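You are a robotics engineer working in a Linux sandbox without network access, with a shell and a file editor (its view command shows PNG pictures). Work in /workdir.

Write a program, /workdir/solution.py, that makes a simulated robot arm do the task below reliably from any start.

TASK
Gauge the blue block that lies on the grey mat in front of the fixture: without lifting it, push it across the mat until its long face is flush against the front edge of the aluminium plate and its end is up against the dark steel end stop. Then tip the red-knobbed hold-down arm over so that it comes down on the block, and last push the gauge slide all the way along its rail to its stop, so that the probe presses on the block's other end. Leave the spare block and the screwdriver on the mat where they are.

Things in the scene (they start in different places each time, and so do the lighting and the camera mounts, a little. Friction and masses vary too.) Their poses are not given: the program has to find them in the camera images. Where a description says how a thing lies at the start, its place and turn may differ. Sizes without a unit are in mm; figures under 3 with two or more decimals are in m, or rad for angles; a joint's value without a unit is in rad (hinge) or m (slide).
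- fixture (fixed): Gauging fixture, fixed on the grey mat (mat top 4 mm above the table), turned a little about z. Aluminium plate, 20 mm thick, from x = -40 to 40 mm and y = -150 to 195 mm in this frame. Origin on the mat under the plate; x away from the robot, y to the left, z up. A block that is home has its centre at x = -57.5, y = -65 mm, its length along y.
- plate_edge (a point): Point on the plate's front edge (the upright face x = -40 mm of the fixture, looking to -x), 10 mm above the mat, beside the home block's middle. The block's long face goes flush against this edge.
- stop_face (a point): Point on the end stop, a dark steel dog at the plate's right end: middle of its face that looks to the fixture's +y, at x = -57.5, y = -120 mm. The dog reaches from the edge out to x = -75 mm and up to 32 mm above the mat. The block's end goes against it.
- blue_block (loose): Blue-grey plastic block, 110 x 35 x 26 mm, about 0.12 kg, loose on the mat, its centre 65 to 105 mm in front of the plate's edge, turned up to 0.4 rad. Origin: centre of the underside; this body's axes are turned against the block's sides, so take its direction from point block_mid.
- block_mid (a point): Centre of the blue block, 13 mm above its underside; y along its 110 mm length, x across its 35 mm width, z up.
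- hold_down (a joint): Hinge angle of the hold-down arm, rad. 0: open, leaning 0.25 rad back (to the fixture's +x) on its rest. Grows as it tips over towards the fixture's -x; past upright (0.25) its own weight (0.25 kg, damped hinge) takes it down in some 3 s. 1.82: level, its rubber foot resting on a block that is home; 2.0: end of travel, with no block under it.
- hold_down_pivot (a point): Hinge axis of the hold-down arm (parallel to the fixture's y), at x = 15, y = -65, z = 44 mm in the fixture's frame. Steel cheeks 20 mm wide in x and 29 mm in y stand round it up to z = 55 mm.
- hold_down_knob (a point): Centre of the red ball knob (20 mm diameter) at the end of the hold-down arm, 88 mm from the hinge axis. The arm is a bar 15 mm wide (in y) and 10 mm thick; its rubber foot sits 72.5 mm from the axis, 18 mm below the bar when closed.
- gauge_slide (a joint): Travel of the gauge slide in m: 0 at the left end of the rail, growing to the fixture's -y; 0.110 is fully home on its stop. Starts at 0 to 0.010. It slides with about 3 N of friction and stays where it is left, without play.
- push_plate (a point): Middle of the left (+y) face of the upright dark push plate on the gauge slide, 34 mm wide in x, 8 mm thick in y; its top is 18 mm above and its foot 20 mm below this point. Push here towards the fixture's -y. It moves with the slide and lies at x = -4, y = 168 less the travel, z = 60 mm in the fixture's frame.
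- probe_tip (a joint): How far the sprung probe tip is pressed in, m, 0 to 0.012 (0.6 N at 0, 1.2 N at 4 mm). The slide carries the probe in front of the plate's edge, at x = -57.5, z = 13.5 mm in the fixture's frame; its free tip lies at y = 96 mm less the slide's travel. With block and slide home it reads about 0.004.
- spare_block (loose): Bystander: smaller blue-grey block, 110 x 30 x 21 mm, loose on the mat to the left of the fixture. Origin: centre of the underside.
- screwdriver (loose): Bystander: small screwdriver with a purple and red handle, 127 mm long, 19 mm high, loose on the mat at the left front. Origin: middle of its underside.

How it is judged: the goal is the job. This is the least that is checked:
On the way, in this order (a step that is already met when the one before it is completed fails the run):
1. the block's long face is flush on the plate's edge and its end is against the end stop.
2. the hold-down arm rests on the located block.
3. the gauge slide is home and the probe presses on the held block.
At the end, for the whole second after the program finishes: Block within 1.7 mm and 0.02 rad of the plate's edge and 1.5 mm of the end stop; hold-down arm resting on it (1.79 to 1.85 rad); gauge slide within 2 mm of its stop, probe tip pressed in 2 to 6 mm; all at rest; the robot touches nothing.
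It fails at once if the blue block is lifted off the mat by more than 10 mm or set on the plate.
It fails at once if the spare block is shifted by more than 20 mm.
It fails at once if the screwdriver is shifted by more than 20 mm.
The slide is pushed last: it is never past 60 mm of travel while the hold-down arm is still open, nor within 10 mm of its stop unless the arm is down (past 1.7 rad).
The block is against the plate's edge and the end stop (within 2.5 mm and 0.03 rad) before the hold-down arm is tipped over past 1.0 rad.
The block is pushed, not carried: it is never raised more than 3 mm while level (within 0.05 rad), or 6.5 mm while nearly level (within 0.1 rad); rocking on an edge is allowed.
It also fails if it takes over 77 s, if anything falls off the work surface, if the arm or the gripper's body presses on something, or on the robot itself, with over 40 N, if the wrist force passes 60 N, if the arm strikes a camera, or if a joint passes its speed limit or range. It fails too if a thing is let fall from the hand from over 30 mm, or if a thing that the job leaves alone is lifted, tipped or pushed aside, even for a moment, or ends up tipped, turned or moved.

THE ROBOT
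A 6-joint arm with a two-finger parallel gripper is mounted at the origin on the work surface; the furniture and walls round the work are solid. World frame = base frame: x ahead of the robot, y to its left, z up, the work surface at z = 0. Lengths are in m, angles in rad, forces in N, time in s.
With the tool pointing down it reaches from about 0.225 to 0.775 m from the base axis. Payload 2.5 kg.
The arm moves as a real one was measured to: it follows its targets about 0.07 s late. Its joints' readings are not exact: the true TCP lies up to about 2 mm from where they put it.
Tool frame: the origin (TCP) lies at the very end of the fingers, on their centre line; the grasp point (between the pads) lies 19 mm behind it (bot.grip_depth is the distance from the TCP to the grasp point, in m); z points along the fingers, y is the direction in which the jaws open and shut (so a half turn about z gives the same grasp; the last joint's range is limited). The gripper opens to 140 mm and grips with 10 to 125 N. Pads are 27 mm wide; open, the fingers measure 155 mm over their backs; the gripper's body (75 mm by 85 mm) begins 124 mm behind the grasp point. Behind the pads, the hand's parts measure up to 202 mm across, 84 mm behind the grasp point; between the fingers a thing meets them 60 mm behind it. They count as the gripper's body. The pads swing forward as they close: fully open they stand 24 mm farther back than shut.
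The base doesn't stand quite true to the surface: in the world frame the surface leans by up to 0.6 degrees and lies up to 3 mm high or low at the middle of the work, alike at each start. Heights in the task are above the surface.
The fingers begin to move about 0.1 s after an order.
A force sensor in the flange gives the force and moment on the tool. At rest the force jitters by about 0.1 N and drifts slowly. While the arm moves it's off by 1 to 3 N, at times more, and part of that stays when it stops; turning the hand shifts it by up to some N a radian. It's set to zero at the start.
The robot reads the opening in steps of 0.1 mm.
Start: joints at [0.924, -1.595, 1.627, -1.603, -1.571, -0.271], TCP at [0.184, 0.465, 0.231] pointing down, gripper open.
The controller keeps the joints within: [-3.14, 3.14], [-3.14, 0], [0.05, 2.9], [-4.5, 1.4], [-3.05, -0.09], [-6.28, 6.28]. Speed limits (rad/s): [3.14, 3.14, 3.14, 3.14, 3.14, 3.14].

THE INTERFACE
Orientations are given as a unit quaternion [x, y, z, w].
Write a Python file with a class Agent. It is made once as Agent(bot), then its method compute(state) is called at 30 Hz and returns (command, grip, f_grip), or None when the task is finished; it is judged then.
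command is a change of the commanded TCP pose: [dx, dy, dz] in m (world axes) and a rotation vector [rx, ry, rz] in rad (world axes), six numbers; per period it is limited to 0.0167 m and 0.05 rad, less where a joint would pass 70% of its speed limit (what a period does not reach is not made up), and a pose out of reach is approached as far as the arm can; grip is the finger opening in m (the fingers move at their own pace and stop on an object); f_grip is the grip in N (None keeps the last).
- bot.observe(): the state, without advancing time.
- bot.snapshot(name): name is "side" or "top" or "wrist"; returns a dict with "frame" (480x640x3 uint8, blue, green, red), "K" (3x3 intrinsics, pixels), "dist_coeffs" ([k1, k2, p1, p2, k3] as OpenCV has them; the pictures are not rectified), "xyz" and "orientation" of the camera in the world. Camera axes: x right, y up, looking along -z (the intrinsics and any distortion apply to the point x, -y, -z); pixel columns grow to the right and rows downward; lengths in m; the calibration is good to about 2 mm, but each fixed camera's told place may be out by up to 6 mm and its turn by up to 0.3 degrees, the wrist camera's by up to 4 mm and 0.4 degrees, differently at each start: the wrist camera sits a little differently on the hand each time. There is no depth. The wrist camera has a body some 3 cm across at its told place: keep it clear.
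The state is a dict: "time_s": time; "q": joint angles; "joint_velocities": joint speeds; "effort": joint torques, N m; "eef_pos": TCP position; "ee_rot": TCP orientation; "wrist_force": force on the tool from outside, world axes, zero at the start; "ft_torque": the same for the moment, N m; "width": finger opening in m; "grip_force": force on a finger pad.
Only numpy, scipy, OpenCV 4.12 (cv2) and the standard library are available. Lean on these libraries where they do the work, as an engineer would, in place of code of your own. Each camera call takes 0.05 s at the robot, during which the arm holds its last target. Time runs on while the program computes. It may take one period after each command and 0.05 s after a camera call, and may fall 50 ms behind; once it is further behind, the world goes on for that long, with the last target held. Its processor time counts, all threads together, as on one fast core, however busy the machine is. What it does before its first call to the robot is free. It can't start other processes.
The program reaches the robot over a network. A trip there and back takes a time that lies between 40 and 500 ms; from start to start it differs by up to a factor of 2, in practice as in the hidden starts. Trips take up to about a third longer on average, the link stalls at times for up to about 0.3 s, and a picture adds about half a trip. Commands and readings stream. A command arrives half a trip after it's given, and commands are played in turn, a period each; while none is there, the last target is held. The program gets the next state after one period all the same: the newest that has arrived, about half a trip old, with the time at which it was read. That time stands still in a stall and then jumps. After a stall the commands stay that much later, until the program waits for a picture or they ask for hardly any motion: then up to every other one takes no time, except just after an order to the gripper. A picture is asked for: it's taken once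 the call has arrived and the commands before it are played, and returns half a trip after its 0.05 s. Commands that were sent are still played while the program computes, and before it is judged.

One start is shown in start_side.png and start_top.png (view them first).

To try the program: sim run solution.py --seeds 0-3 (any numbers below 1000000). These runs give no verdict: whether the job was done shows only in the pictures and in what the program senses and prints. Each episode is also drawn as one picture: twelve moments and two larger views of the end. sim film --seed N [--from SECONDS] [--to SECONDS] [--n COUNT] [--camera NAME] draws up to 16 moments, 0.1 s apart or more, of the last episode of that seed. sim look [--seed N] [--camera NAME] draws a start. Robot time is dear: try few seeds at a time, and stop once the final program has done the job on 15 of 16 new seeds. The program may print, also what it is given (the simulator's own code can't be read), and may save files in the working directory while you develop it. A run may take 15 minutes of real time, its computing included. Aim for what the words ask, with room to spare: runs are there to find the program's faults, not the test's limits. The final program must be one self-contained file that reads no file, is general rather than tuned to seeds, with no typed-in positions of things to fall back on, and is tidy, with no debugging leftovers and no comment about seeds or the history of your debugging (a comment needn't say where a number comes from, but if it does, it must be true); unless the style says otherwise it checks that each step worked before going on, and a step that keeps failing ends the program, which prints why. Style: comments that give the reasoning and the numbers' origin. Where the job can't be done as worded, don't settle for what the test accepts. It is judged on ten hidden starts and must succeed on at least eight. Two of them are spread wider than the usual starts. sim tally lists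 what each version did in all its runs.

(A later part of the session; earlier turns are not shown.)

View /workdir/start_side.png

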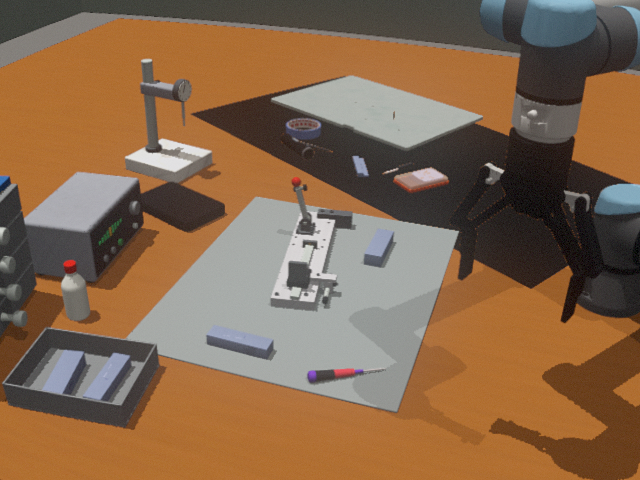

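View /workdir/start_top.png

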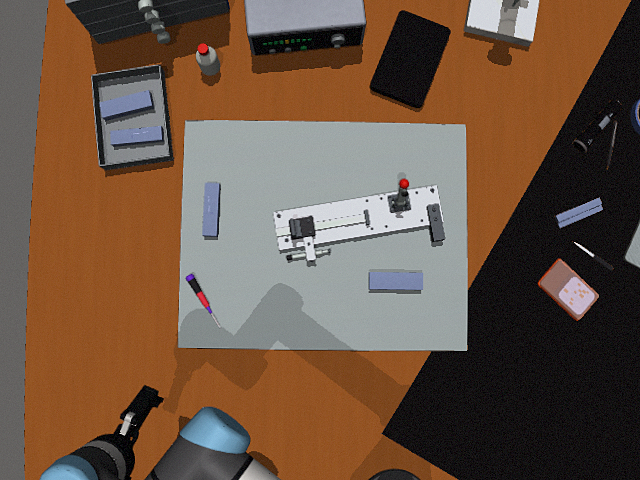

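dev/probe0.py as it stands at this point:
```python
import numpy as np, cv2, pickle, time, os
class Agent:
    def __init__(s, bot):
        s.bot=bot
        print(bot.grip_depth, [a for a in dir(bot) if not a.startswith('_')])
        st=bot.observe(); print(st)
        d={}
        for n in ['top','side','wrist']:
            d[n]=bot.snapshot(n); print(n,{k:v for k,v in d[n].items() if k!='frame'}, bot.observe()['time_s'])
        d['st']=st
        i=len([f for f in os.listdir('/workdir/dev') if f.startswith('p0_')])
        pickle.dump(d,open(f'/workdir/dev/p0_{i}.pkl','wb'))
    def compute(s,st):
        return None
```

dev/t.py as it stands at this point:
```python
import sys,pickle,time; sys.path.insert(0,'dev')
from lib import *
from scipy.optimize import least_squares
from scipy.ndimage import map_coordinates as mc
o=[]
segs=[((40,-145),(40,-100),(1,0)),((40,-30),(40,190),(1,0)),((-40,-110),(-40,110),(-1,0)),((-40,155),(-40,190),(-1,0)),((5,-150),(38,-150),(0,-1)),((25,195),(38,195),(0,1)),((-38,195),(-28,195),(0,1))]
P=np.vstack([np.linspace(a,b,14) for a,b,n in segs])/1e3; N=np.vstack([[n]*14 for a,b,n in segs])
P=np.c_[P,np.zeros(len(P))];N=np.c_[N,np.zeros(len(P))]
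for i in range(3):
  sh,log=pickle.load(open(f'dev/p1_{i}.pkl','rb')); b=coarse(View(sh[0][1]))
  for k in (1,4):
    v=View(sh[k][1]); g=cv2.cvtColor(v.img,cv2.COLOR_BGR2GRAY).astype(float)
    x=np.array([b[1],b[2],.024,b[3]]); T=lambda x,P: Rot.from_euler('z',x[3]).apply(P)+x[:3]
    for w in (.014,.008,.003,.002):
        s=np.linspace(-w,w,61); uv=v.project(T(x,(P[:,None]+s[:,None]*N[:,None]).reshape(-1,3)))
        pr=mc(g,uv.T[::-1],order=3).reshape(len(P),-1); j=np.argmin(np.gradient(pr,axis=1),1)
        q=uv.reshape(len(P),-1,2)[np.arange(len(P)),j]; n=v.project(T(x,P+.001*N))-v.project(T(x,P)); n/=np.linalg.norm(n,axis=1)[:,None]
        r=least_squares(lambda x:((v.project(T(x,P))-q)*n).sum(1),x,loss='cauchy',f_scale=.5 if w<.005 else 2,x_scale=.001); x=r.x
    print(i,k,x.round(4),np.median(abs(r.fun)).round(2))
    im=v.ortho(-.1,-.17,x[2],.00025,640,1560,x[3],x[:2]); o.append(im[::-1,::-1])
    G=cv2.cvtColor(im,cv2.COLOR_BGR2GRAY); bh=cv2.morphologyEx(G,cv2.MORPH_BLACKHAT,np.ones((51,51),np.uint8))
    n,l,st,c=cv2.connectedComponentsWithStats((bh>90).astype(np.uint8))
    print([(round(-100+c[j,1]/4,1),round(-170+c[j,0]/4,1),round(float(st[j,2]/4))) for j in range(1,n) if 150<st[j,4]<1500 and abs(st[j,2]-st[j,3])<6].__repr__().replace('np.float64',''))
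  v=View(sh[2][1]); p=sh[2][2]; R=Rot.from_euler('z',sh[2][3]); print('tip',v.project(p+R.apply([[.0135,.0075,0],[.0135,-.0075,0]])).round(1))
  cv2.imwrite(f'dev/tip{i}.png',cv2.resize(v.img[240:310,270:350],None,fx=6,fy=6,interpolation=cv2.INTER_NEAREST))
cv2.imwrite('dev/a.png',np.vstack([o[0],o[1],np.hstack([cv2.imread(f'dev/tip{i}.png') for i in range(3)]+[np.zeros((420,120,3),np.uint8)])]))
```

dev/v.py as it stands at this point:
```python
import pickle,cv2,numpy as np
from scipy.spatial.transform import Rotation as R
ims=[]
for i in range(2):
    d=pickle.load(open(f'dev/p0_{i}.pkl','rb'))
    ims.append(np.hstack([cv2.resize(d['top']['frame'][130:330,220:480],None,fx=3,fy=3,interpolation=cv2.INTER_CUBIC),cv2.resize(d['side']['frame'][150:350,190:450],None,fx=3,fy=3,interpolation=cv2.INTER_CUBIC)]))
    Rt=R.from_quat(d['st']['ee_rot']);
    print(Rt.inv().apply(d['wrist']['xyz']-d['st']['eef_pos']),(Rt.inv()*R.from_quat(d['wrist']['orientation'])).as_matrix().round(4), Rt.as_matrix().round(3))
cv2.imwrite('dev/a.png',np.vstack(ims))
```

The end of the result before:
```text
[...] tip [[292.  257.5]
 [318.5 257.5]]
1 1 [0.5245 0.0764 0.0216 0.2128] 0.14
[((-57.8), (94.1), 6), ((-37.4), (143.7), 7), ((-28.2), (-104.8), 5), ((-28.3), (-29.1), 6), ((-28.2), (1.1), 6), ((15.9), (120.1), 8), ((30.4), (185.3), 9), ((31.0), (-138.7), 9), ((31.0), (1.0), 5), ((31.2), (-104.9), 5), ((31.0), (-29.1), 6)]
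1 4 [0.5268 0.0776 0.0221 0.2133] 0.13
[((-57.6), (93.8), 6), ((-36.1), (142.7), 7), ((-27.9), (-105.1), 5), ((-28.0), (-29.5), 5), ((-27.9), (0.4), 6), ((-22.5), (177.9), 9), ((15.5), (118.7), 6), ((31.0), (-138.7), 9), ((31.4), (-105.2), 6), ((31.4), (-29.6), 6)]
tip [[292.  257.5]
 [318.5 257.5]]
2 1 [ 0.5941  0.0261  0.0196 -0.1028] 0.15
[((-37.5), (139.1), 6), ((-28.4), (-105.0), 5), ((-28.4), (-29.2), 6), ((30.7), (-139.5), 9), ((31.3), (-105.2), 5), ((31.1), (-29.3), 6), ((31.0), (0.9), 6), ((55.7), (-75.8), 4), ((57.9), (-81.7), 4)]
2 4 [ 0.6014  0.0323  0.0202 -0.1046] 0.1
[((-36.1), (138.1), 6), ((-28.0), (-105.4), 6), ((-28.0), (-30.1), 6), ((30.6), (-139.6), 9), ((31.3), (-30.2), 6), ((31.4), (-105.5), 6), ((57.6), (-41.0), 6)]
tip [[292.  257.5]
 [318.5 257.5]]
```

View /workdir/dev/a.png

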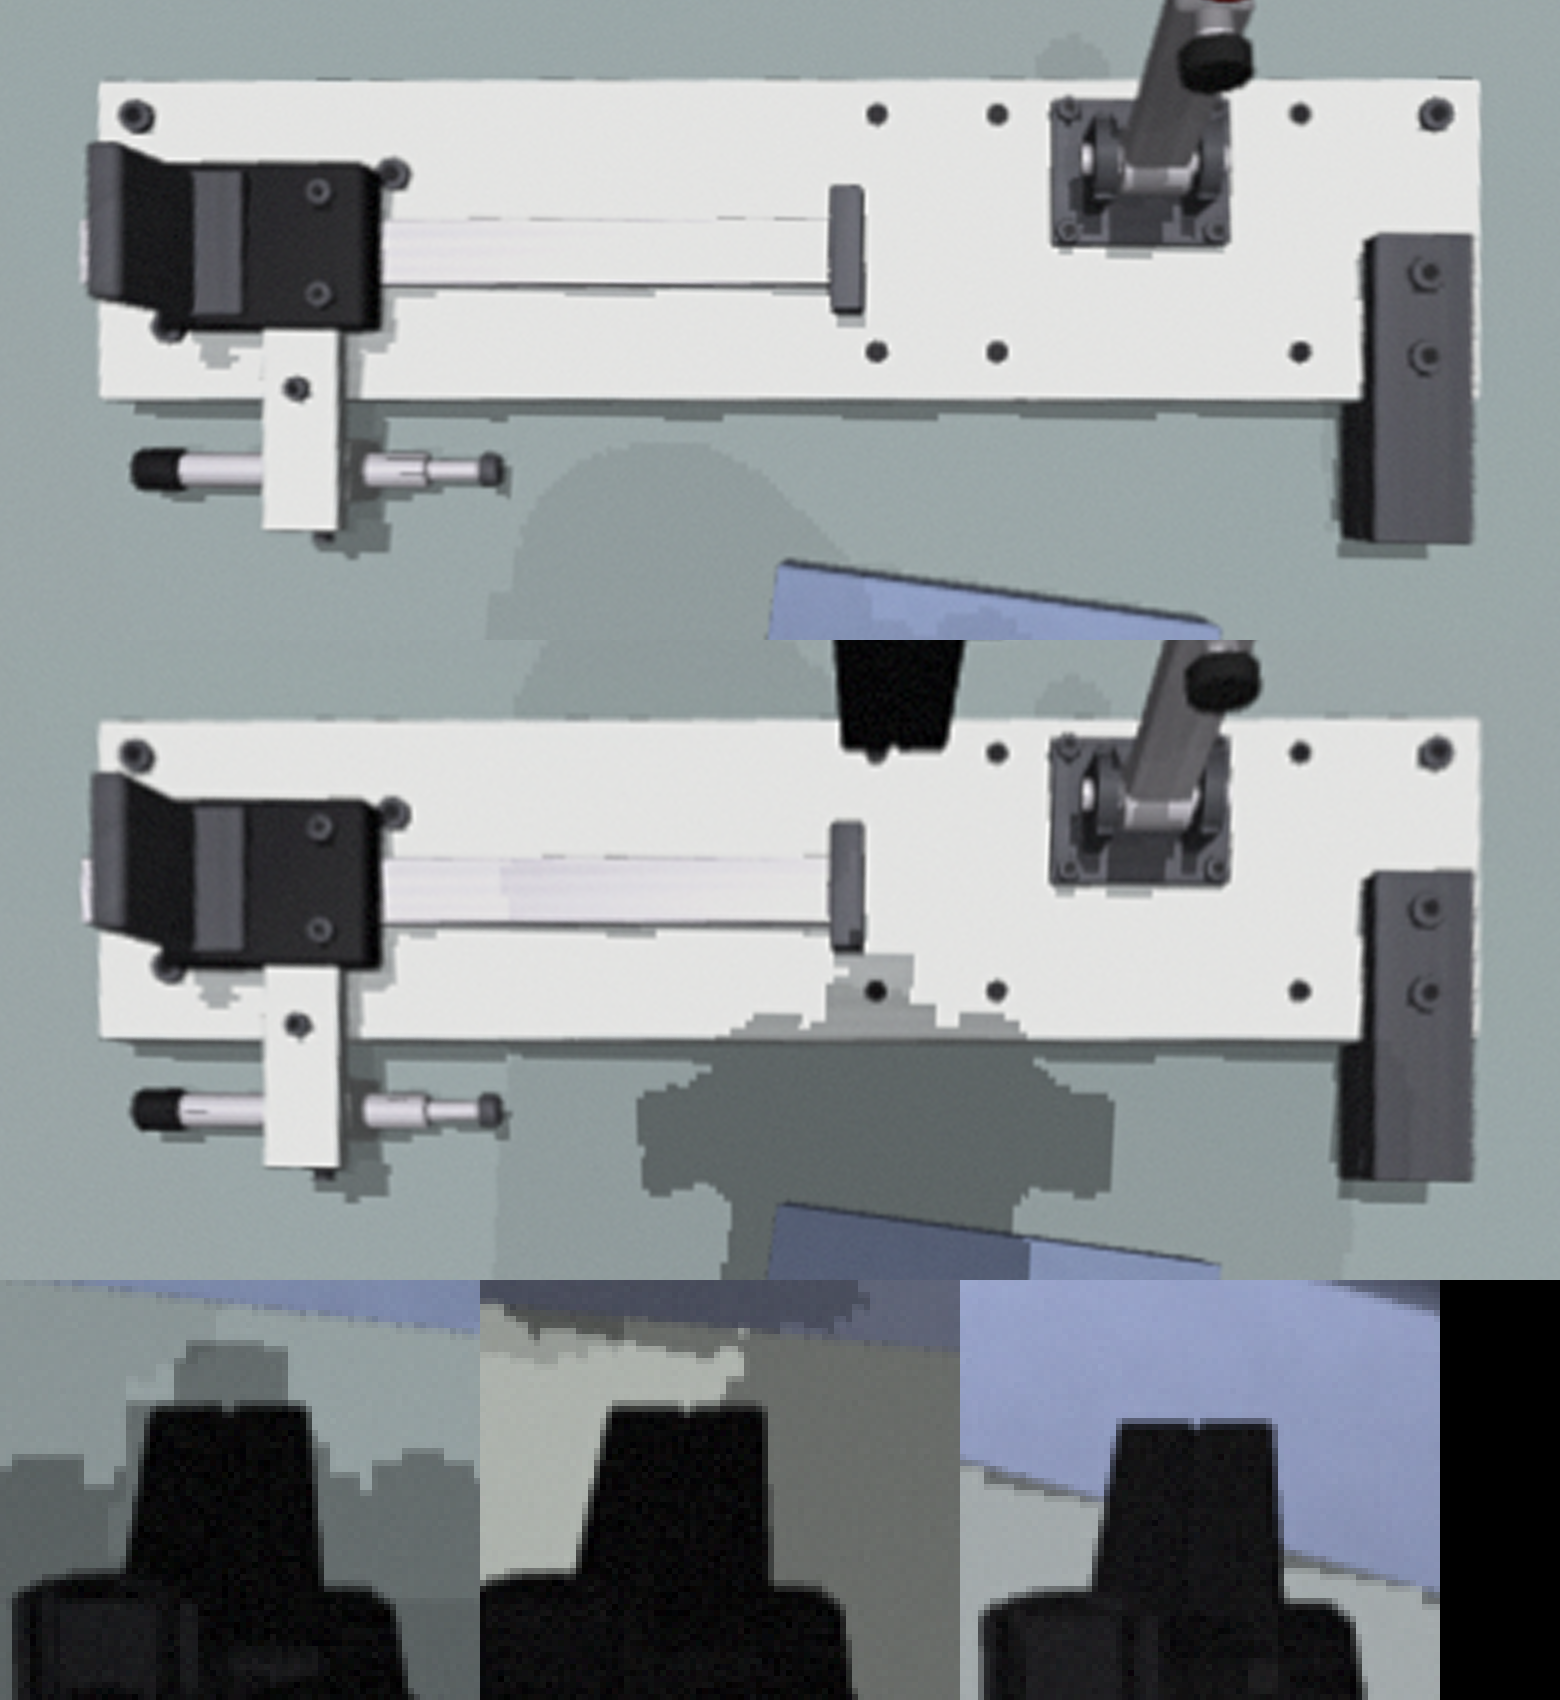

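```bash
cd /workdir; cat > solution.py <<'E'
"""Gauge the blue block: push it home, tip the hold-down arm onto it, run the slide home.

The top camera finds the fixture roughly. The wrist camera, corrected on the robot's own
fingertips, then measures fixture, block and hold-down arm, and checks every step. The last
millimetres of each push against something solid are made by touch.

The hand points down throughout, with its jaws along the fixture's y and its camera on the
side away from the robot. Lengths are in m, and points in the fixture's frame unless said
otherwise. Sizes come from the task sheet unless a comment names another source.
"""
import cv2
import numpy as np
from scipy.ndimage import map_coordinates
from scipy.optimize import least_squares
from scipy.spatial.transform import Rotation

MM = 1e-3
RATE = 30.0
EX, EY, EZ = np.eye(3)

# Fixture and block.
MAT_TOP = 4 * MM                # above the table
PLATE_TOP = 20 * MM
EDGE_X = -40 * MM
STOP_Y = -120 * MM
HALF_WIDTH, HALF_LENGTH, BLOCK_TOP = 17.5 * MM, 55 * MM, 26 * MM
HOME_X, HOME_Y = EDGE_X - HALF_WIDTH, STOP_Y + HALF_LENGTH
PIVOT = np.array([15, -65, 44]) * MM
ARM_LENGTH, KNOB_RADIUS = 88 * MM, 10 * MM
ARM_UPRIGHT, ARM_DOWN = 0.25, 1.82
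SLIDE_X, SLIDE_OPEN_Y, SLIDE_HOME_Y = -4 * MM, 168 * MM, 58 * MM    # face of the push plate
PROBE_TIP_Y = 86 * MM           # the nearest to the block that it can start
# The six small holes in the plate, measured against its outline in wrist pictures.
HOLES = np.array([(x, y, 20) for x in (-28.1, 31.2) for y in (-105.2, -29.5, 0.7)]) * MM

# Hand.
PAD_HALF_WIDTH = 13.5 * MM
FINGER_THICKNESS = 7.5 * MM     # (155 mm over the backs - 140 mm opening) / 2
OPEN, OPEN_SETBACK = 140 * MM, 24 * MM
FORK = 70 * MM                  # opening for the long face: two contacts far apart steer the block
FORK_SETBACK = 4.5 * MM         # a 100 mm link that sets the pads back 24 mm at 140 gives this at 70
GRIP_FORCE = 60.0

# Motion.
TRAVEL_Z = 170 * MM             # 30 mm over the open arm's knob, the highest thing on the mat
PUSH_Z = 11 * MM                # fingertips: clear of the mat, below the block's middle
SLIDE_Z = 57 * MM               # fingertips: about the middle of the push plate
CLEARANCE = 12 * MM             # between a descending finger and the thing it is going to push
TRAVEL_SPEED, PUSH_SPEED = 0.35, 0.07   # peaks, m/s; a period allows 0.5
TURN_SPEED = 1.2                # peak, rad/s; a period allows 1.5
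BLOCK_VIEW = np.array([-0.095, -0.025, TRAVEL_Z])   # camera right above the block's way home
ARM_VIEW = np.array([-0.095, 0.085, TRAVEL_Z])      # oblique, so that the knob's height shows

# Touch.
TOUCH_BAND = 5 * MM
TOUCH_LEAD = 0.6 * MM
TOUCH_SPEED = 0.006
BLOCK_FORCE = 9.0
SLIDE_FORCE = 13.0
ALARM_FORCE = 40.0

# Checks.
SEATED = 0.7 * MM
ARM_TOLERANCE = 0.04
SLIDE_TOLERANCE = 2 * MM


class Failed(Exception):
    """A step cannot be completed; the message says why."""


# ---------------------------------------------------------------------------- geometry

class Pose:
    """A frame, given by its origin and its rotation in the parent frame."""

    def __init__(self, origin, rotation):
        self.origin, self.rotation = np.array(origin, float), rotation

    @classmethod
    def level(cls, origin, yaw):
        return cls(origin, Rotation.from_rotvec(yaw * EZ))

    @property
    def yaw(self):
        x_axis = self.rotation.apply(EX)
        return np.arctan2(x_axis[1], x_axis[0])

    def __call__(self, points):
        return self.rotation.apply(points) + self.origin

    def __mul__(self, other):
        return Pose(self(other.origin), self.rotation * other.rotation)

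    def inverse(self):
        back = self.rotation.inv()
        return Pose(-back.apply(self.origin), back)

    def nudged(self, step):
        """This pose shifted by step[:3] and turned by step[3:], both in its own axes."""
        return self * Pose(step[:3], Rotation.from_rotvec(step[3:]))


def knob_centre(angle):
    """Where the knob is at this hinge angle (or these angles)."""
    lean = np.asarray(angle)[..., None] - ARM_UPRIGHT
    return PIVOT + ARM_LENGTH * (np.cos(lean) * EZ - np.sin(lean) * EX)


def edge_gap(block):
    """Distance from the plate's edge of the worse end of the block's long face."""
    corners = block(np.array([[HALF_WIDTH, HALF_LENGTH, 0], [HALF_WIDTH, -HALF_LENGTH, 0]]))
    return np.max(EDGE_X - corners[:, 0])


def stop_gap(block):
    """Distance of the block's right end from the end stop."""
    return block(-HALF_LENGTH * EY)[1] - STOP_Y


# ------------------------------------------------------------------------------ vision

class View:
    """A picture with its camera model; the camera's pose is in OpenCV's axes."""

    def __init__(self, shot):
        self.colour = shot["frame"].astype(np.float32)
        self.grey = cv2.cvtColor(self.colour, cv2.COLOR_BGR2GRAY)
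        self.K = np.asarray(shot["K"], float)
        self.distortion = np.asarray(shot["dist_coeffs"], float)
        flip = Rotation.from_rotvec(np.pi * EX)
        self.camera = Pose(shot["xyz"], Rotation.from_quat(shot["orientation"]) * flip)

    def project(self, points):
        """Pixels of world points, in an array of matching shape."""
        local = (points.reshape(-1, 3) - self.camera.origin) @ self.camera.rotation.as_matrix()
        pixels, _ = cv2.projectPoints(local, np.zeros(3), np.zeros(3), self.K, self.distortion)
        return pixels.reshape(points.shape[:-1] + (2,))

    def plan(self, image, frame, xs, ys, z):
        """The image resampled on the plane at height z of a frame: rows xs, columns ys."""
        grid = np.stack(np.meshgrid(xs, ys, [z], indexing="ij"), -1).reshape(-1, 3)
        pixels = self.project(frame(grid)).reshape(len(xs), len(ys), 2).astype(np.float32)
        return cv2.remap(image, pixels, None, cv2.INTER_LINEAR, borderMode=cv2.BORDER_REPLICATE)


def outline(segments):
    """Points and outward normals along edges given as (from, to, outward, count), in mm."""
    points = np.vstack([np.linspace(a, b, n) for a, b, _, n in segments]) * MM
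    normals = np.vstack([np.tile(outward, (n, 1)) for _, _, outward, n in segments])
    return points, normals


# The stretches of the plate's top edges that no other part of the fixture hides.
PLATE_OUTLINE = outline([
    ((40, -145, 20), (40, -100, 20), EX, 8), ((40, -30, 20), (40, 190, 20), EX, 24),
    ((-40, -110, 20), (-40, 10, 20), -EX, 18), ((-40, 60, 20), (-40, 110, 20), -EX, 8),
    ((-40, 170, 20), (-40, 190, 20), -EX, 5), ((8, -150, 20), (37, -150, 20), -EY, 10),
    ((27, 195, 20), (37, 195, 20), EY, 5), ((-37, 195, 20), (-30, 195, 20), EY, 5)])

# The open fingertips in the tool frame: the edge on the camera's side, and the inner edge.
FINGER_OUTLINE = outline([
    segment for side in (1, -1) for segment in (
        ((13.5, side * 72, -24), (13.5, side * 75.5, -24), EX, 6),
        ((11, side * 70, -24), (-10, side * 70, -24), -side * EY, 8))])


def fit_outline(view, signal, model, pose, slack, windows, spots=None):
    """Move a pose until the model's edges lie where `signal` drops from inside to outside.

    slack: how far each of the six freedoms is expected to move (a weak prior; tiny to lock).
    windows: the search reach in pixels, one for each round.
    spots: optionally, a function of the pose that gives further (model points, pixels).
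    Returns the pose and the share of the edge points that it explains within a pixel.
    """
    points, normals = model
    step = np.zeros(6)
    for reach in windows:
        current = pose.nudged(step * slack)
        pixels = view.project(current(points))
        across = view.project(current(points + MM * normals)) - pixels
        across /= np.linalg.norm(across, axis=1, keepdims=True)
        offsets = np.arange(-reach, reach + 0.1, 0.25)
        samples = pixels[:, None] + offsets[:, None] * across[:, None]

        def level(shift):
            at = samples + shift * across[:, None]
            return map_coordinates(signal, [at[..., 1], at[..., 0]], order=1, mode="nearest")

        # The middle of the steepest drop's upper half is good to a fraction of a pixel.
        drop = level(-0.75) - level(0.75)
        steepest = offsets[drop.argmax(axis=1), None]
        weight = np.maximum(drop - 0.5 * drop.max(axis=1, keepdims=True), 1e-9)
        weight *= np.abs(offsets - steepest) <= 1.5
        found = pixels + across * (weight @ offsets / weight.sum(axis=1))[:, None]
        seen = drop.max(axis=1) > 4         # grey levels; less is noise
        spot_points, spot_pixels = spots(current) if spots else (np.empty((0, 3)), np.empty((0, 2)))
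        everything = np.vstack([points, spot_points])

        def misses(trial):
            now = view.project(pose.nudged(trial * slack)(everything))
            edges = np.sum((now[:len(points)] - found) * across, axis=1) * seen
            # A spot is averaged over many pixels, so it counts for more than an edge point.
            return np.r_[edges, 2 * (now[len(points):] - spot_pixels).ravel(), 0.3 * trial]

        result = least_squares(misses, step, loss="cauchy", f_scale=reach / 6, max_nfev=15)
        step = result.x
    return pose.nudged(step * slack), np.mean(seen & (np.abs(result.fun[:len(points)]) < 1))


def match_fixture(view, frame, x_range, y_range, max_turn):
    """Rough fixture pose (3 mm, 0.03 rad) within ranges of a frame, by a light-and-dark sketch."""
    cell, half = 3 * MM, 75
    axis = np.arange(-half, half + 1) * cell / MM

    def box(x0, x1, y0, y1):
        return np.outer((axis >= x0) & (axis <= x1), (axis >= y0) & (axis <= y1))

    # Extents and grey levels are read off pictures: mat, plate, end stop, carriage, hinge.
    sketch = np.full((len(axis), len(axis)), 150, np.float32)
    for extent, grey in (((-40, 40, -150, 195), 200), ((-75, 0, -144, -120), 60),
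                         ((-22, 15, 120, 168), 50), ((-2, 35, -85, -45), 80)):
        sketch[box(*extent)] = grey
    mask = box(-84, 63, -168, 213).astype(np.float32)

    xs, ys = (np.arange(low - half * cell, high + half * cell, cell) for low, high in (x_range, y_range))
    plan = view.plan(view.grey, frame, xs, ys, PLATE_TOP + 5 * MM)
    best_score, best = 0.0, None
    for turn in np.arange(-max_turn, max_turn + 0.01, 0.03):
        warp = cv2.getRotationMatrix2D((half, half), np.degrees(turn), 1)
        turned, inside = (cv2.warpAffine(a, warp, a.shape, flags=cv2.INTER_NEAREST) for a in (sketch, mask))
        scores = cv2.matchTemplate(plan, turned, cv2.TM_CCOEFF_NORMED, mask=inside)
        _, score, _, (column, row) = cv2.minMaxLoc(np.nan_to_num(scores, posinf=0, neginf=0))
        if score > best_score:
            best_score, best = score, Pose.level((xs[row + half], ys[column + half], 0), turn)
    if best_score < 0.45:                   # true matches scored about 0.7
        raise Failed(f"the fixture is not in the picture (best match {best_score:.2f})")
    return frame * best


def find_holes(view, fixture):
    """Those of the plate's holes that show as dark dots near where this pose puts them."""
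    darkness = cv2.morphologyEx(view.grey, cv2.MORPH_BLACKHAT, np.ones((11, 11), np.uint8))
    dark = darkness > 0.45 * (view.grey + darkness)
    _, _, stats, centres = cv2.connectedComponentsWithStats(dark.astype(np.uint8))
    width, height, area = stats[:, 2:].T
    centres = centres[(area >= 12) & (width <= 9) & (height <= 9)]      # a hole is 6 pixels across
    distance = np.linalg.norm(view.project(fixture(HOLES))[:, None] - centres, axis=2)
    holes, dots = np.nonzero(distance < 5)
    return HOLES[holes], centres[dots]


def locate_fixture(view, guess):
    """Exact fixture pose in a wrist picture, from the plate's outline and holes."""
    slack = np.array([10 * MM, 10 * MM, 10 * MM, 0.01, 0.01, 0.05])
    fixture, share = fit_outline(view, view.grey, PLATE_OUTLINE, guess, slack, (8, 4, 2.5),
                                 lambda pose: find_holes(view, pose))
    holes = len(find_holes(view, fixture)[0])
    if share < 0.4 or holes < 3:
        raise Failed(f"the plate is not recognised ({share:.0%} of its outline, {holes} holes)")
    return fixture


def locate_block(view, fixture):
    """Pose of the blue block in the fixture's frame."""
    blue, green, _ = cv2.split(view.colour)
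    # The ratio of the colours survives shadows. The mat is most of the plan, so its
    # median takes out the tint of the light; the block is some 25 % bluer.
    xs, ys = np.arange(-220, -25) * MM, np.arange(-160, 130) * MM
    ratio = cv2.GaussianBlur(blue, (0, 0), 1) / (cv2.GaussianBlur(green, (0, 0), 1) + 5)
    plan = view.plan(ratio, fixture, xs, ys, BLOCK_TOP)
    mask = (plan > 1.12 * np.median(plan)).astype(np.uint8)
    mask = cv2.morphologyEx(mask, cv2.MORPH_OPEN, np.ones((7, 7), np.uint8))
    mask = cv2.morphologyEx(mask, cv2.MORPH_CLOSE, np.ones((25, 25), np.uint8))   # bridges the arm
    contours, _ = cv2.findContours(mask, cv2.RETR_EXTERNAL, cv2.CHAIN_APPROX_SIMPLE)
    if not contours:
        raise Failed("there is nothing blue in front of the plate")
    corners = cv2.boxPoints(cv2.minAreaRect(max(contours, key=cv2.contourArea)))[:, ::-1] * MM
    along = max(np.diff(corners[:3], axis=0), key=np.linalg.norm)
    guess = Pose.level(np.r_[corners.mean(axis=0) + (xs[0], ys[0]), 0], np.arctan(-along[0] / along[1]))

    # Only top edges whose side face is turned away from the camera are clean outlines.
    eye = (fixture * guess).inverse()(view.camera.origin) / MM
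    edges = [((s * 17.5, -50, 26), (s * 17.5, 50, 26), s * EX, 30) for s in (1, -1) if s * eye[0] < 17.5]
    edges += [((-14, s * 55, 26), (14, s * 55, 26), s * EY, 14) for s in (1, -1) if s * eye[1] < 55]
    slack = np.array([10 * MM, 10 * MM, 1e-6, 1e-6, 1e-6, 0.1])
    block, share = fit_outline(view, blue - green, outline(edges), fixture * guess, slack, (7, 3, 2.5))
    if share < 0.5:
        raise Failed(f"the blue block is not recognised ({share:.0%} of its outline)")
    return fixture.inverse() * block


def arm_angle(view, fixture):
    """Hinge angle of the hold-down arm: the one that puts the knob on a red blob."""
    blue, green, red = cv2.split(view.colour)
    # The orange table has about half as much green as red; the knob has much less.
    mask = (red > 40) & (green < 0.4 * red) & (blue < 0.45 * red)
    contours, _ = cv2.findContours(mask.astype(np.uint8), cv2.RETR_EXTERNAL, cv2.CHAIN_APPROX_NONE)
    blobs = [cv2.minEnclosingCircle(c)[0] for c in contours if cv2.contourArea(c) > 100]
    angles = np.arange(-0.05, 2.1, 0.002)
    distance = np.linalg.norm(view.project(fixture(knob_centre(angles)))[:, None]
                              - np.reshape(blobs, (-1, 2)), axis=2)
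    if not blobs or distance.min() > 8:
        raise Failed("the red knob is not in the picture")
    return angles[distance.min(axis=1).argmin()]


def camera_on_hand(view, tool):
    """The wrist camera's true pose in the tool frame, from the open fingertips that it sees.

    Its told place may be 4 mm out. Shifting and rolling it until the fingertips fit leaves
    only its tilt (0.4 degrees), and that over the 170 mm from the tips to the plate: 1.2 mm.
    """
    slack = np.array([5 * MM, 5 * MM, 5 * MM, 1e-6, 1e-6, 0.01])
    # The fingers are nearly black; the cap keeps shadow edges on the mat out of the signal.
    seen, share = fit_outline(view, -np.minimum(view.grey, 80), FINGER_OUTLINE, tool, slack, (13, 5, 2.5))
    if share < 0.7:
        raise Failed(f"the fingertips are not recognised ({share:.0%} of their outline)")
    return seen.inverse() * view.camera


# ------------------------------------------------------------------------------- robot

class Agent:
    """The job is written as generators that yield one command for each period."""

    def __init__(self, bot):
        self.bot = bot
        self.state = bot.observe()
        tool = Pose(self.state["eef_pos"], Rotation.from_quat(self.state["ee_rot"]))
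        self.target, self.target_yaw = tool.origin, tool.yaw    # as commanded, world frame
        self.opening = OPEN
        self.fixture = None         # level frame for the hand's moves, corrected by touch
        self.sighted = None         # the fixture as the wrist camera last saw it
        self.mount = None           # takes the wrist camera's told pose to its true pose
        self.free_force = self.state["wrist_force"]
        self.script = self.run()

    def compute(self, state):
        self.state = state
        command = next(self.script, None)
        return None if command is None else (command, self.opening, GRIP_FORCE)

    # ---- the job

    def run(self):
        try:
            block = yield from self.survey()
            yield from self.seat_block(block)
            yield from self.lower_arm()
            yield from self.run_slide()
            print("done: block home, hold-down arm on it, slide on its stop")
        except Failed as reason:
            print(f"stopped: {reason}")
            yield from self.give_up()

    def survey(self):
        """Find the fixture, calibrate the wrist camera and return the block's pose."""
        mat = Pose.level(MAT_TOP * EZ, 0)
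        # Anywhere that the arm can work in front of it, turned by up to 0.6 rad.
        self.fixture = match_fixture(View(self.bot.snapshot("top")), mat, (0.35, 0.8), (-0.25, 0.4), 0.6)
        yield from self.move(BLOCK_VIEW)

        def measure(view):
            tool = Pose(self.target, Rotation.from_euler("xz", (np.pi, self.target_yaw)))
            camera = tool * camera_on_hand(view, tool)
            mount, view.camera = view.camera.inverse() * camera, camera
            near = (-30 * MM, 30 * MM)      # the top camera is out by 14 mm at most
            sighted = locate_fixture(view, match_fixture(view, self.fixture, near, near, 0.06))
            return mount, sighted, locate_block(view, sighted)

        self.mount, self.sighted, block = yield from self.look(measure)
        self.fixture = Pose.level(self.sighted.origin, self.sighted.yaw)
        return block

    def seat_block(self, block):
        """Push on the long face or on the end, whichever is needed, until both gaps are shut."""
        for _ in range(5):
            if edge_gap(block) > SEATED:
                yield from self.push_face(block)
            else:
                yield from self.push_end(block)
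            yield from self.move(BLOCK_VIEW)
            block, _ = yield from self.look(self.inspect)
            if max(edge_gap(block), stop_gap(block)) <= SEATED:
                return
        raise Failed("the block does not go home")

    def push_face(self, block):
        """Steer the block square and onto the plate's edge with the two spread fingers."""
        start, turn = block.origin, block.yaw
        run = HOME_X - start[0]
        # Aim 12 mm short of the end stop so as not to catch its corner, but keep the course
        # within 0.45 rad of the face's normal, where the pads' friction still holds the block.
        course = np.clip(np.arctan2(HOME_Y + 12 * MM - start[1], run), max(turn, 0) - 0.45, min(turn, 0) + 0.45)
        end_y = max(start[1] + run * np.tan(course), HOME_Y + 8 * MM)
        if run < 2 * TOUCH_BAND:            # already beside the stop: straight in
            end_y = start[1]
        hand = np.array([-HALF_WIDTH - PAD_HALF_WIDTH, 0, PUSH_Z - FORK_SETBACK])    # block's frame
        contact = np.array([HOME_X, end_y, 0]) + hand

        self.opening = FORK
        yield from self.descend(block(hand - CLEARANCE * EX), turn)
        if run >= 2 * TOUCH_BAND:
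            yield from self.move(block(hand), turn, PUSH_SPEED)
            # The block is square after 70 % of the way, before a corner can meet the plate.
            shift = np.array([run - TOUCH_BAND, end_y - start[1], 0])

            def path(u):
                yaw = turn * max(0.0, 1 - u / 0.7)
                return Pose.level(start + u * shift, yaw)(hand), yaw

            yield from self.follow(path, 1.5 * np.linalg.norm(shift) / PUSH_SPEED + abs(turn))
        else:
            yield from self.move(contact - TOUCH_BAND * EX, 0, PUSH_SPEED)
        miss = yield from self.press(contact, EX, BLOCK_FORCE)
        yield from self.withdraw(EX)
        self.correct(miss, EX)

    def push_end(self, block):
        """Push the block along the edge onto the end stop with the back of the shut fingers."""
        end = block(HALF_LENGTH * EY)[1]
        room = PROBE_TIP_Y - end - 2 * FINGER_THICKNESS
        if room < 8 * MM:
            raise Failed("there is no room for the fingers between the block and the probe")
        x = HOME_X - 1 * MM                 # the pads pass the plate's edge by 5 mm
        contact = np.array([x, HOME_Y + HALF_LENGTH + FINGER_THICKNESS, PUSH_Z])
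        self.opening = 0.0
        yield from self.descend([x, end + FINGER_THICKNESS + min(CLEARANCE, room / 2), PUSH_Z])
        yield from self.move(contact + TOUCH_BAND * EY, 0, PUSH_SPEED)
        miss = yield from self.press(contact, -EY, BLOCK_FORCE)
        yield from self.withdraw(-EY)
        self.correct(miss, -EY)

    def lower_arm(self):
        """Push the knob from behind to well past upright, and see the arm sink onto the block."""
        self.opening = 0.0
        angle = 0.0
        for _ in range(3):
            if angle < 2 * ARM_UPRIGHT:
                # With the tips 10 mm below the open knob's centre, the flat of the fingers
                # stays on the ball up to 0.75 rad; from there its weight does the rest.
                behind = (KNOB_RADIUS + PAD_HALF_WIDTH) * EX
                start, end = knob_centre(0.0) + behind + CLEARANCE * EX, knob_centre(0.75) + behind
                start[2] = end[2] = start[2] - 10 * MM
                yield from self.descend(start)
                yield from self.move(end, 0, PUSH_SPEED)
                yield from self.withdraw(-EX)
                yield from self.move(ARM_VIEW)
            yield from self.wait(0.6)
            block, angle = yield from self.look(self.inspect)
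            if abs(angle - ARM_DOWN) <= ARM_TOLERANCE:
                self.require_held(block, angle)
                return
        raise Failed(f"the hold-down arm does not come to rest on the block (at {angle:.2f} rad)")

    def run_slide(self):
        """Push the slide until it is felt to stop where its rail ends."""
        contact = np.array([SLIDE_X, SLIDE_HOME_Y + FINGER_THICKNESS, SLIDE_Z])
        yield from self.descend([SLIDE_X, SLIDE_OPEN_Y + FINGER_THICKNESS + CLEARANCE, SLIDE_Z])
        yield from self.move(contact + TOUCH_BAND * EY, 0, PUSH_SPEED)
        miss = yield from self.press(contact, -EY, SLIDE_FORCE)
        yield from self.withdraw(-EY)
        if miss < -SLIDE_TOLERANCE:
            raise Failed(f"the slide jams {-miss / MM:.1f} mm before its stop")
        yield from self.move(ARM_VIEW)
        self.require_held(*(yield from self.look(self.inspect)))

    def give_up(self):
        """Leave the work straight upwards, so that the robot ends up touching nothing."""
        self.free_force = None
        if self.fixture is not None:
            yield from self.rise()

    # ---- looking

    def look(self, measure):
        """Measure something in a wrist picture; a picture that fails is taken again."""
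        for tries_left in (2, 1, 0):
            yield from self.wait(0.2)       # the arm runs 0.07 s behind its targets
            try:
                return measure(View(self.bot.snapshot("wrist")))
            except Failed:
                if not tries_left:
                    raise
            # A step to the side changes the shadows and what is behind the fingers.
            yield from self.move(self.here() + 20 * MM * (EX + EY))

    def inspect(self, view):
        """Block pose and arm angle, both relative to the plate in the same picture."""
        view.camera = view.camera * self.mount
        self.sighted = locate_fixture(view, self.sighted)
        return locate_block(view, self.sighted), arm_angle(view, self.sighted)

    @staticmethod
    def require_held(block, angle):
        gap = max(edge_gap(block), stop_gap(block))
        if gap > 2 * SEATED or abs(angle - ARM_DOWN) > ARM_TOLERANCE:
            raise Failed(f"the block is not held at home (gap {gap / MM:.1f} mm, arm at {angle:.2f} rad)")

    # ---- moving

    def here(self):
        """The commanded TCP position."""
        return self.fixture.inverse()(self.target)

    def command(self, point, yaw):
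        """The command that takes the target to this point and yaw."""
        if self.free_force is not None:
            force = np.linalg.norm(self.state["wrist_force"] - self.free_force)
            if force > ALARM_FORCE:
                raise Failed(f"the hand ran into something ({force:.0f} N)")
        target, target_yaw = self.fixture(point), self.fixture.yaw + yaw
        change = np.r_[target - self.target, 0, 0, target_yaw - self.target_yaw]
        self.target, self.target_yaw = target, target_yaw
        return change

    def wait(self, seconds):
        for _ in range(round(seconds * RATE)):
            yield np.zeros(6)

    def follow(self, path, seconds):
        """Run along path(0..1) with a smooth start and stop; the peak is 1.5 times the mean speed."""
        for u in np.linspace(0, 1, int(seconds * RATE) + 2)[1:]:
            yield self.command(*path(u * u * (3 - 2 * u)))

    def move(self, point, yaw=0.0, speed=TRAVEL_SPEED):
        start, start_yaw = self.here(), self.target_yaw - self.fixture.yaw
        shift, turn = point - start, yaw - start_yaw
        distance = np.linalg.norm(shift)
        # The last term keeps the acceleration of short moves under 1.5 m/s^2.
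        seconds = max(1.5 * distance / speed, 1.5 * abs(turn) / TURN_SPEED, np.sqrt(6 * distance / 1.5))
        yield from self.follow(lambda u: (start + u * shift, start_yaw + u * turn), seconds)

    def settle(self):
        """Wait until the readings show the hand at its target and the fingers at their opening."""
        for _ in range(int(4 * RATE)):
            if (np.linalg.norm(self.state["eef_pos"] - self.target) < 0.5 * MM
                    and abs(self.state["width"] - self.opening) < 2 * MM):
                return
            yield np.zeros(6)
        raise Failed("the hand does not reach its target")

    def descend(self, point, yaw=0.0):
        """Go over a point, then down to it, and note the force reading in free air there."""
        yield from self.move(np.r_[point[:2], TRAVEL_Z], yaw)
        if abs(self.state["width"] - self.opening) > 2 * MM:
            yield from self.settle()
        yield from self.move(point, yaw)
        yield from self.settle()
        self.free_force = self.state["wrist_force"]

    def rise(self):
        here = self.here()
        yield from self.move(np.r_[here[:2], max(here[2], TRAVEL_Z)], self.target_yaw - self.fixture.yaw)

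    def withdraw(self, pushed):
        """Back off before rising, so that the pads do not drag anything up."""
        yield from self.move(self.here() - 7 * MM * pushed, 0, PUSH_SPEED)
        yield from self.rise()

    def press(self, contact, direction, force):
        """Creep on until the resistance stays above `force`; return how far past `contact` that was.

        Readings can be most of a second older than the command that answers them, so a speed
        limit alone would not bound the force. The target is instead never put more than
        TOUCH_LEAD beyond the last position that was read together with a low force.
        """
        world_direction = self.fixture.rotation.apply(direction)
        depth = (self.here() - contact) @ direction
        firm = 0
        for _ in range(int(15 * RATE)):
            reached = (self.state["eef_pos"] - self.fixture(contact)) @ world_direction
            resistance = (self.free_force - self.state["wrist_force"]) @ world_direction
            firm = firm + 1 if resistance > force and reached > -2 * TOUCH_BAND else 0
            if firm >= 5:                   # it lasts, so it is not a jolt
                return reached
            if reached > 2 * TOUCH_BAND:
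                break
            if not firm:
                depth = max(depth, min(depth + TOUCH_SPEED / RATE, reached + TOUCH_LEAD))
            yield self.command(contact + depth * direction, 0)
        raise Failed("the push meets no firm stop")

    def correct(self, miss, direction):
        """Shift the working frame to where the fixture was felt to be."""
        self.fixture = self.fixture * Pose.level(miss * direction, 0)
E
cat > dev/wrap.py <<'E'

# ---- dev wrapper
import pickle as _p, os as _o
_A=Agent
class _Bot:
    def __init__(s,b): s.b=b; s.shots=[]
    def observe(s): return s.b.observe()
    def snapshot(s,n):
        r=s.b.snapshot(n); s.shots.append((n,r,s.a.target.copy(),s.a.target_yaw)); return r
class Agent(_A):
    def __init__(s,bot):
        b=_Bot(bot); b.a=s; s.log=[]; s.ev=[]; super().__init__(b)
    def compute(s,st):
        r=super().compute(st); s.log.append((st,s.target.copy()))
        if r is None:
            for n in ('side','top'): s.bot.snapshot(n)
            i=len([f for f in _o.listdir('/workdir/dev') if f.startswith('r_')])
            _p.dump((s.bot.shots,s.log,s.ev),open(f'/workdir/dev/r_{i}.pkl','wb')); print('saved',i)
        return r
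    def survey(s):
        b=yield from super().survey()
        print(f"{s.state['time_s']:.1f} fix",s.fixture.origin.round(4),round(s.fixture.yaw,3),'mount',(s.mount.origin*1e3).round(1),'block',(b.origin*1e3).round(1),round(b.yaw,3)); return b
    def inspect(s,v):
        b,a=super().inspect(v); print(f"{s.state['time_s']:.1f} look edge {edge_gap(b)*1e3:.2f} stop {stop_gap(b)*1e3:.2f} yaw {b.yaw:.4f} arm {a:.3f}"); return b,a
    def press(s,c,d,f):
        i=len(s.log); t=s.state['time_s']; m=yield from super().press(c,d,f)
        s.ev.append((i,len(s.log),s.fixture(c),s.fixture.rotation.apply(d),s.free_force))
        print(f"{t:.1f}-{s.state['time_s']:.1f} press miss {m*1e3:.2f} F",(s.state['wrist_force']-s.free_force).round(1)); return m
E
cat > dev/t.py <<'E'
import sys,pickle,time; sys.path.insert(0,'.')
from solution import *
mat=Pose.level(MAT_TOP*EZ,0)
for i in range(3):
  sh,log=pickle.load(open(f'dev/p1_{i}.pkl','rb')); t=time.process_time(); f=match_fixture(View(sh[0][1]),mat,(.35,.8),(-.25,.4),.6); print(f.origin,f.yaw,time.process_time()-t)
  for k in (1,4):
    t=time.process_time(); v=View(sh[k][1]); g=match_fixture(v,f,(-.03,.03),(-.03,.03),.06); F=locate_fixture(v,g); b=locate_block(v,F)
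    print(' ',g.origin.round(4),F.origin.round(4),F.rotation.as_rotvec().round(4),(b.origin*1e3).round(2),round(b.yaw,4),arm_angle(v,F) if k==4 else '',time.process_time()-t)
for i in range(2):
    d=pickle.load(open(f'dev/p0_{i}.pkl','rb')); v=View(d['wrist']); tool=Pose(d['st']['eef_pos'],Rotation.from_quat(d['st']['ee_rot']))
    m=v.camera.inverse()*tool*camera_on_hand(v,tool); print(m.origin*1e3,m.rotation.as_rotvec())
    im=cv2.resize(d['wrist']['frame'][250:350,130:500],None,fx=4,fy=4,interpolation=cv2.INTER_CUBIC); v.camera=v.camera*m
    for p in v.project(tool(FINGER_OUTLINE[0])): cv2.circle(im,tuple(((p-[130,250]+.5)*4).astype(int)),1,(0,255,0),-1)
    cv2.imwrite(f'dev/tip{i}.png',im)
cv2.imwrite('dev/a.png',np.vstack([cv2.imread(f'dev/tip{i}.png') for i in range(2)]))
E
python3 dev/t.py
```

View /workdir/dev/a.png

```text
[0.617 0.113 0.004] 0.03000000000000058 0.7273810679999999
  [0.617 0.113 0.004] [0.6162 0.1118 0.0035] [-0.0032  0.0151  0.0439] [-105.79  -27.19   -0.  ] -0.1379  0.10874491499999994
  [0.6169 0.116  0.004 ] [0.618  0.1138 0.0035] [-0.0057  0.0109  0.0443] [-105.75  -27.17   -0.  ] -0.1376 0.012000000000000052 0.09433205600000005
[0.524 0.077 0.004] 0.21000000000000074 0.7059069989999998
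  [0.524 0.077 0.004] [0.524  0.0766 0.0019] [-0.0107  0.0149  0.2119] [-110.37  -33.78   -0.  ] -0.1025  0.10720872800000025
  [0.5269 0.0776 0.004 ] [0.5268 0.0775 0.002 ] [-0.001   0.0113  0.214 ] [-110.37  -33.56   -0.  ] -0.1042 0.014000000000000054 0.09986744299999994
[0.587 0.026 0.004] -0.11999999999999955 0.708989399
  [0.593  0.0253 0.004 ] [ 5.938e-01  2.630e-02 -1.000e-04] [-0.0054  0.0128 -0.1032] [-139.44  -18.99   -0.  ] -0.2989  0.11416428599999984
  [0.6    0.0335 0.004 ] [6.014e-01 3.180e-02 1.000e-04] [ 0.0062  0.0044 -0.1026] [-139.42  -19.11   -0.  ] -0.2993 0.03000000000000007 0.10097672000000024
[ 2.37841121 -2.28077518  1.26164474] [-1.63774731e-07 -3.92518309e-05  1.76659435e-04]
[-0.93485706 -2.94612396  1.52588802] [-3.28494378e-06 -7.84325944e-04  3.53017881e-03]
```

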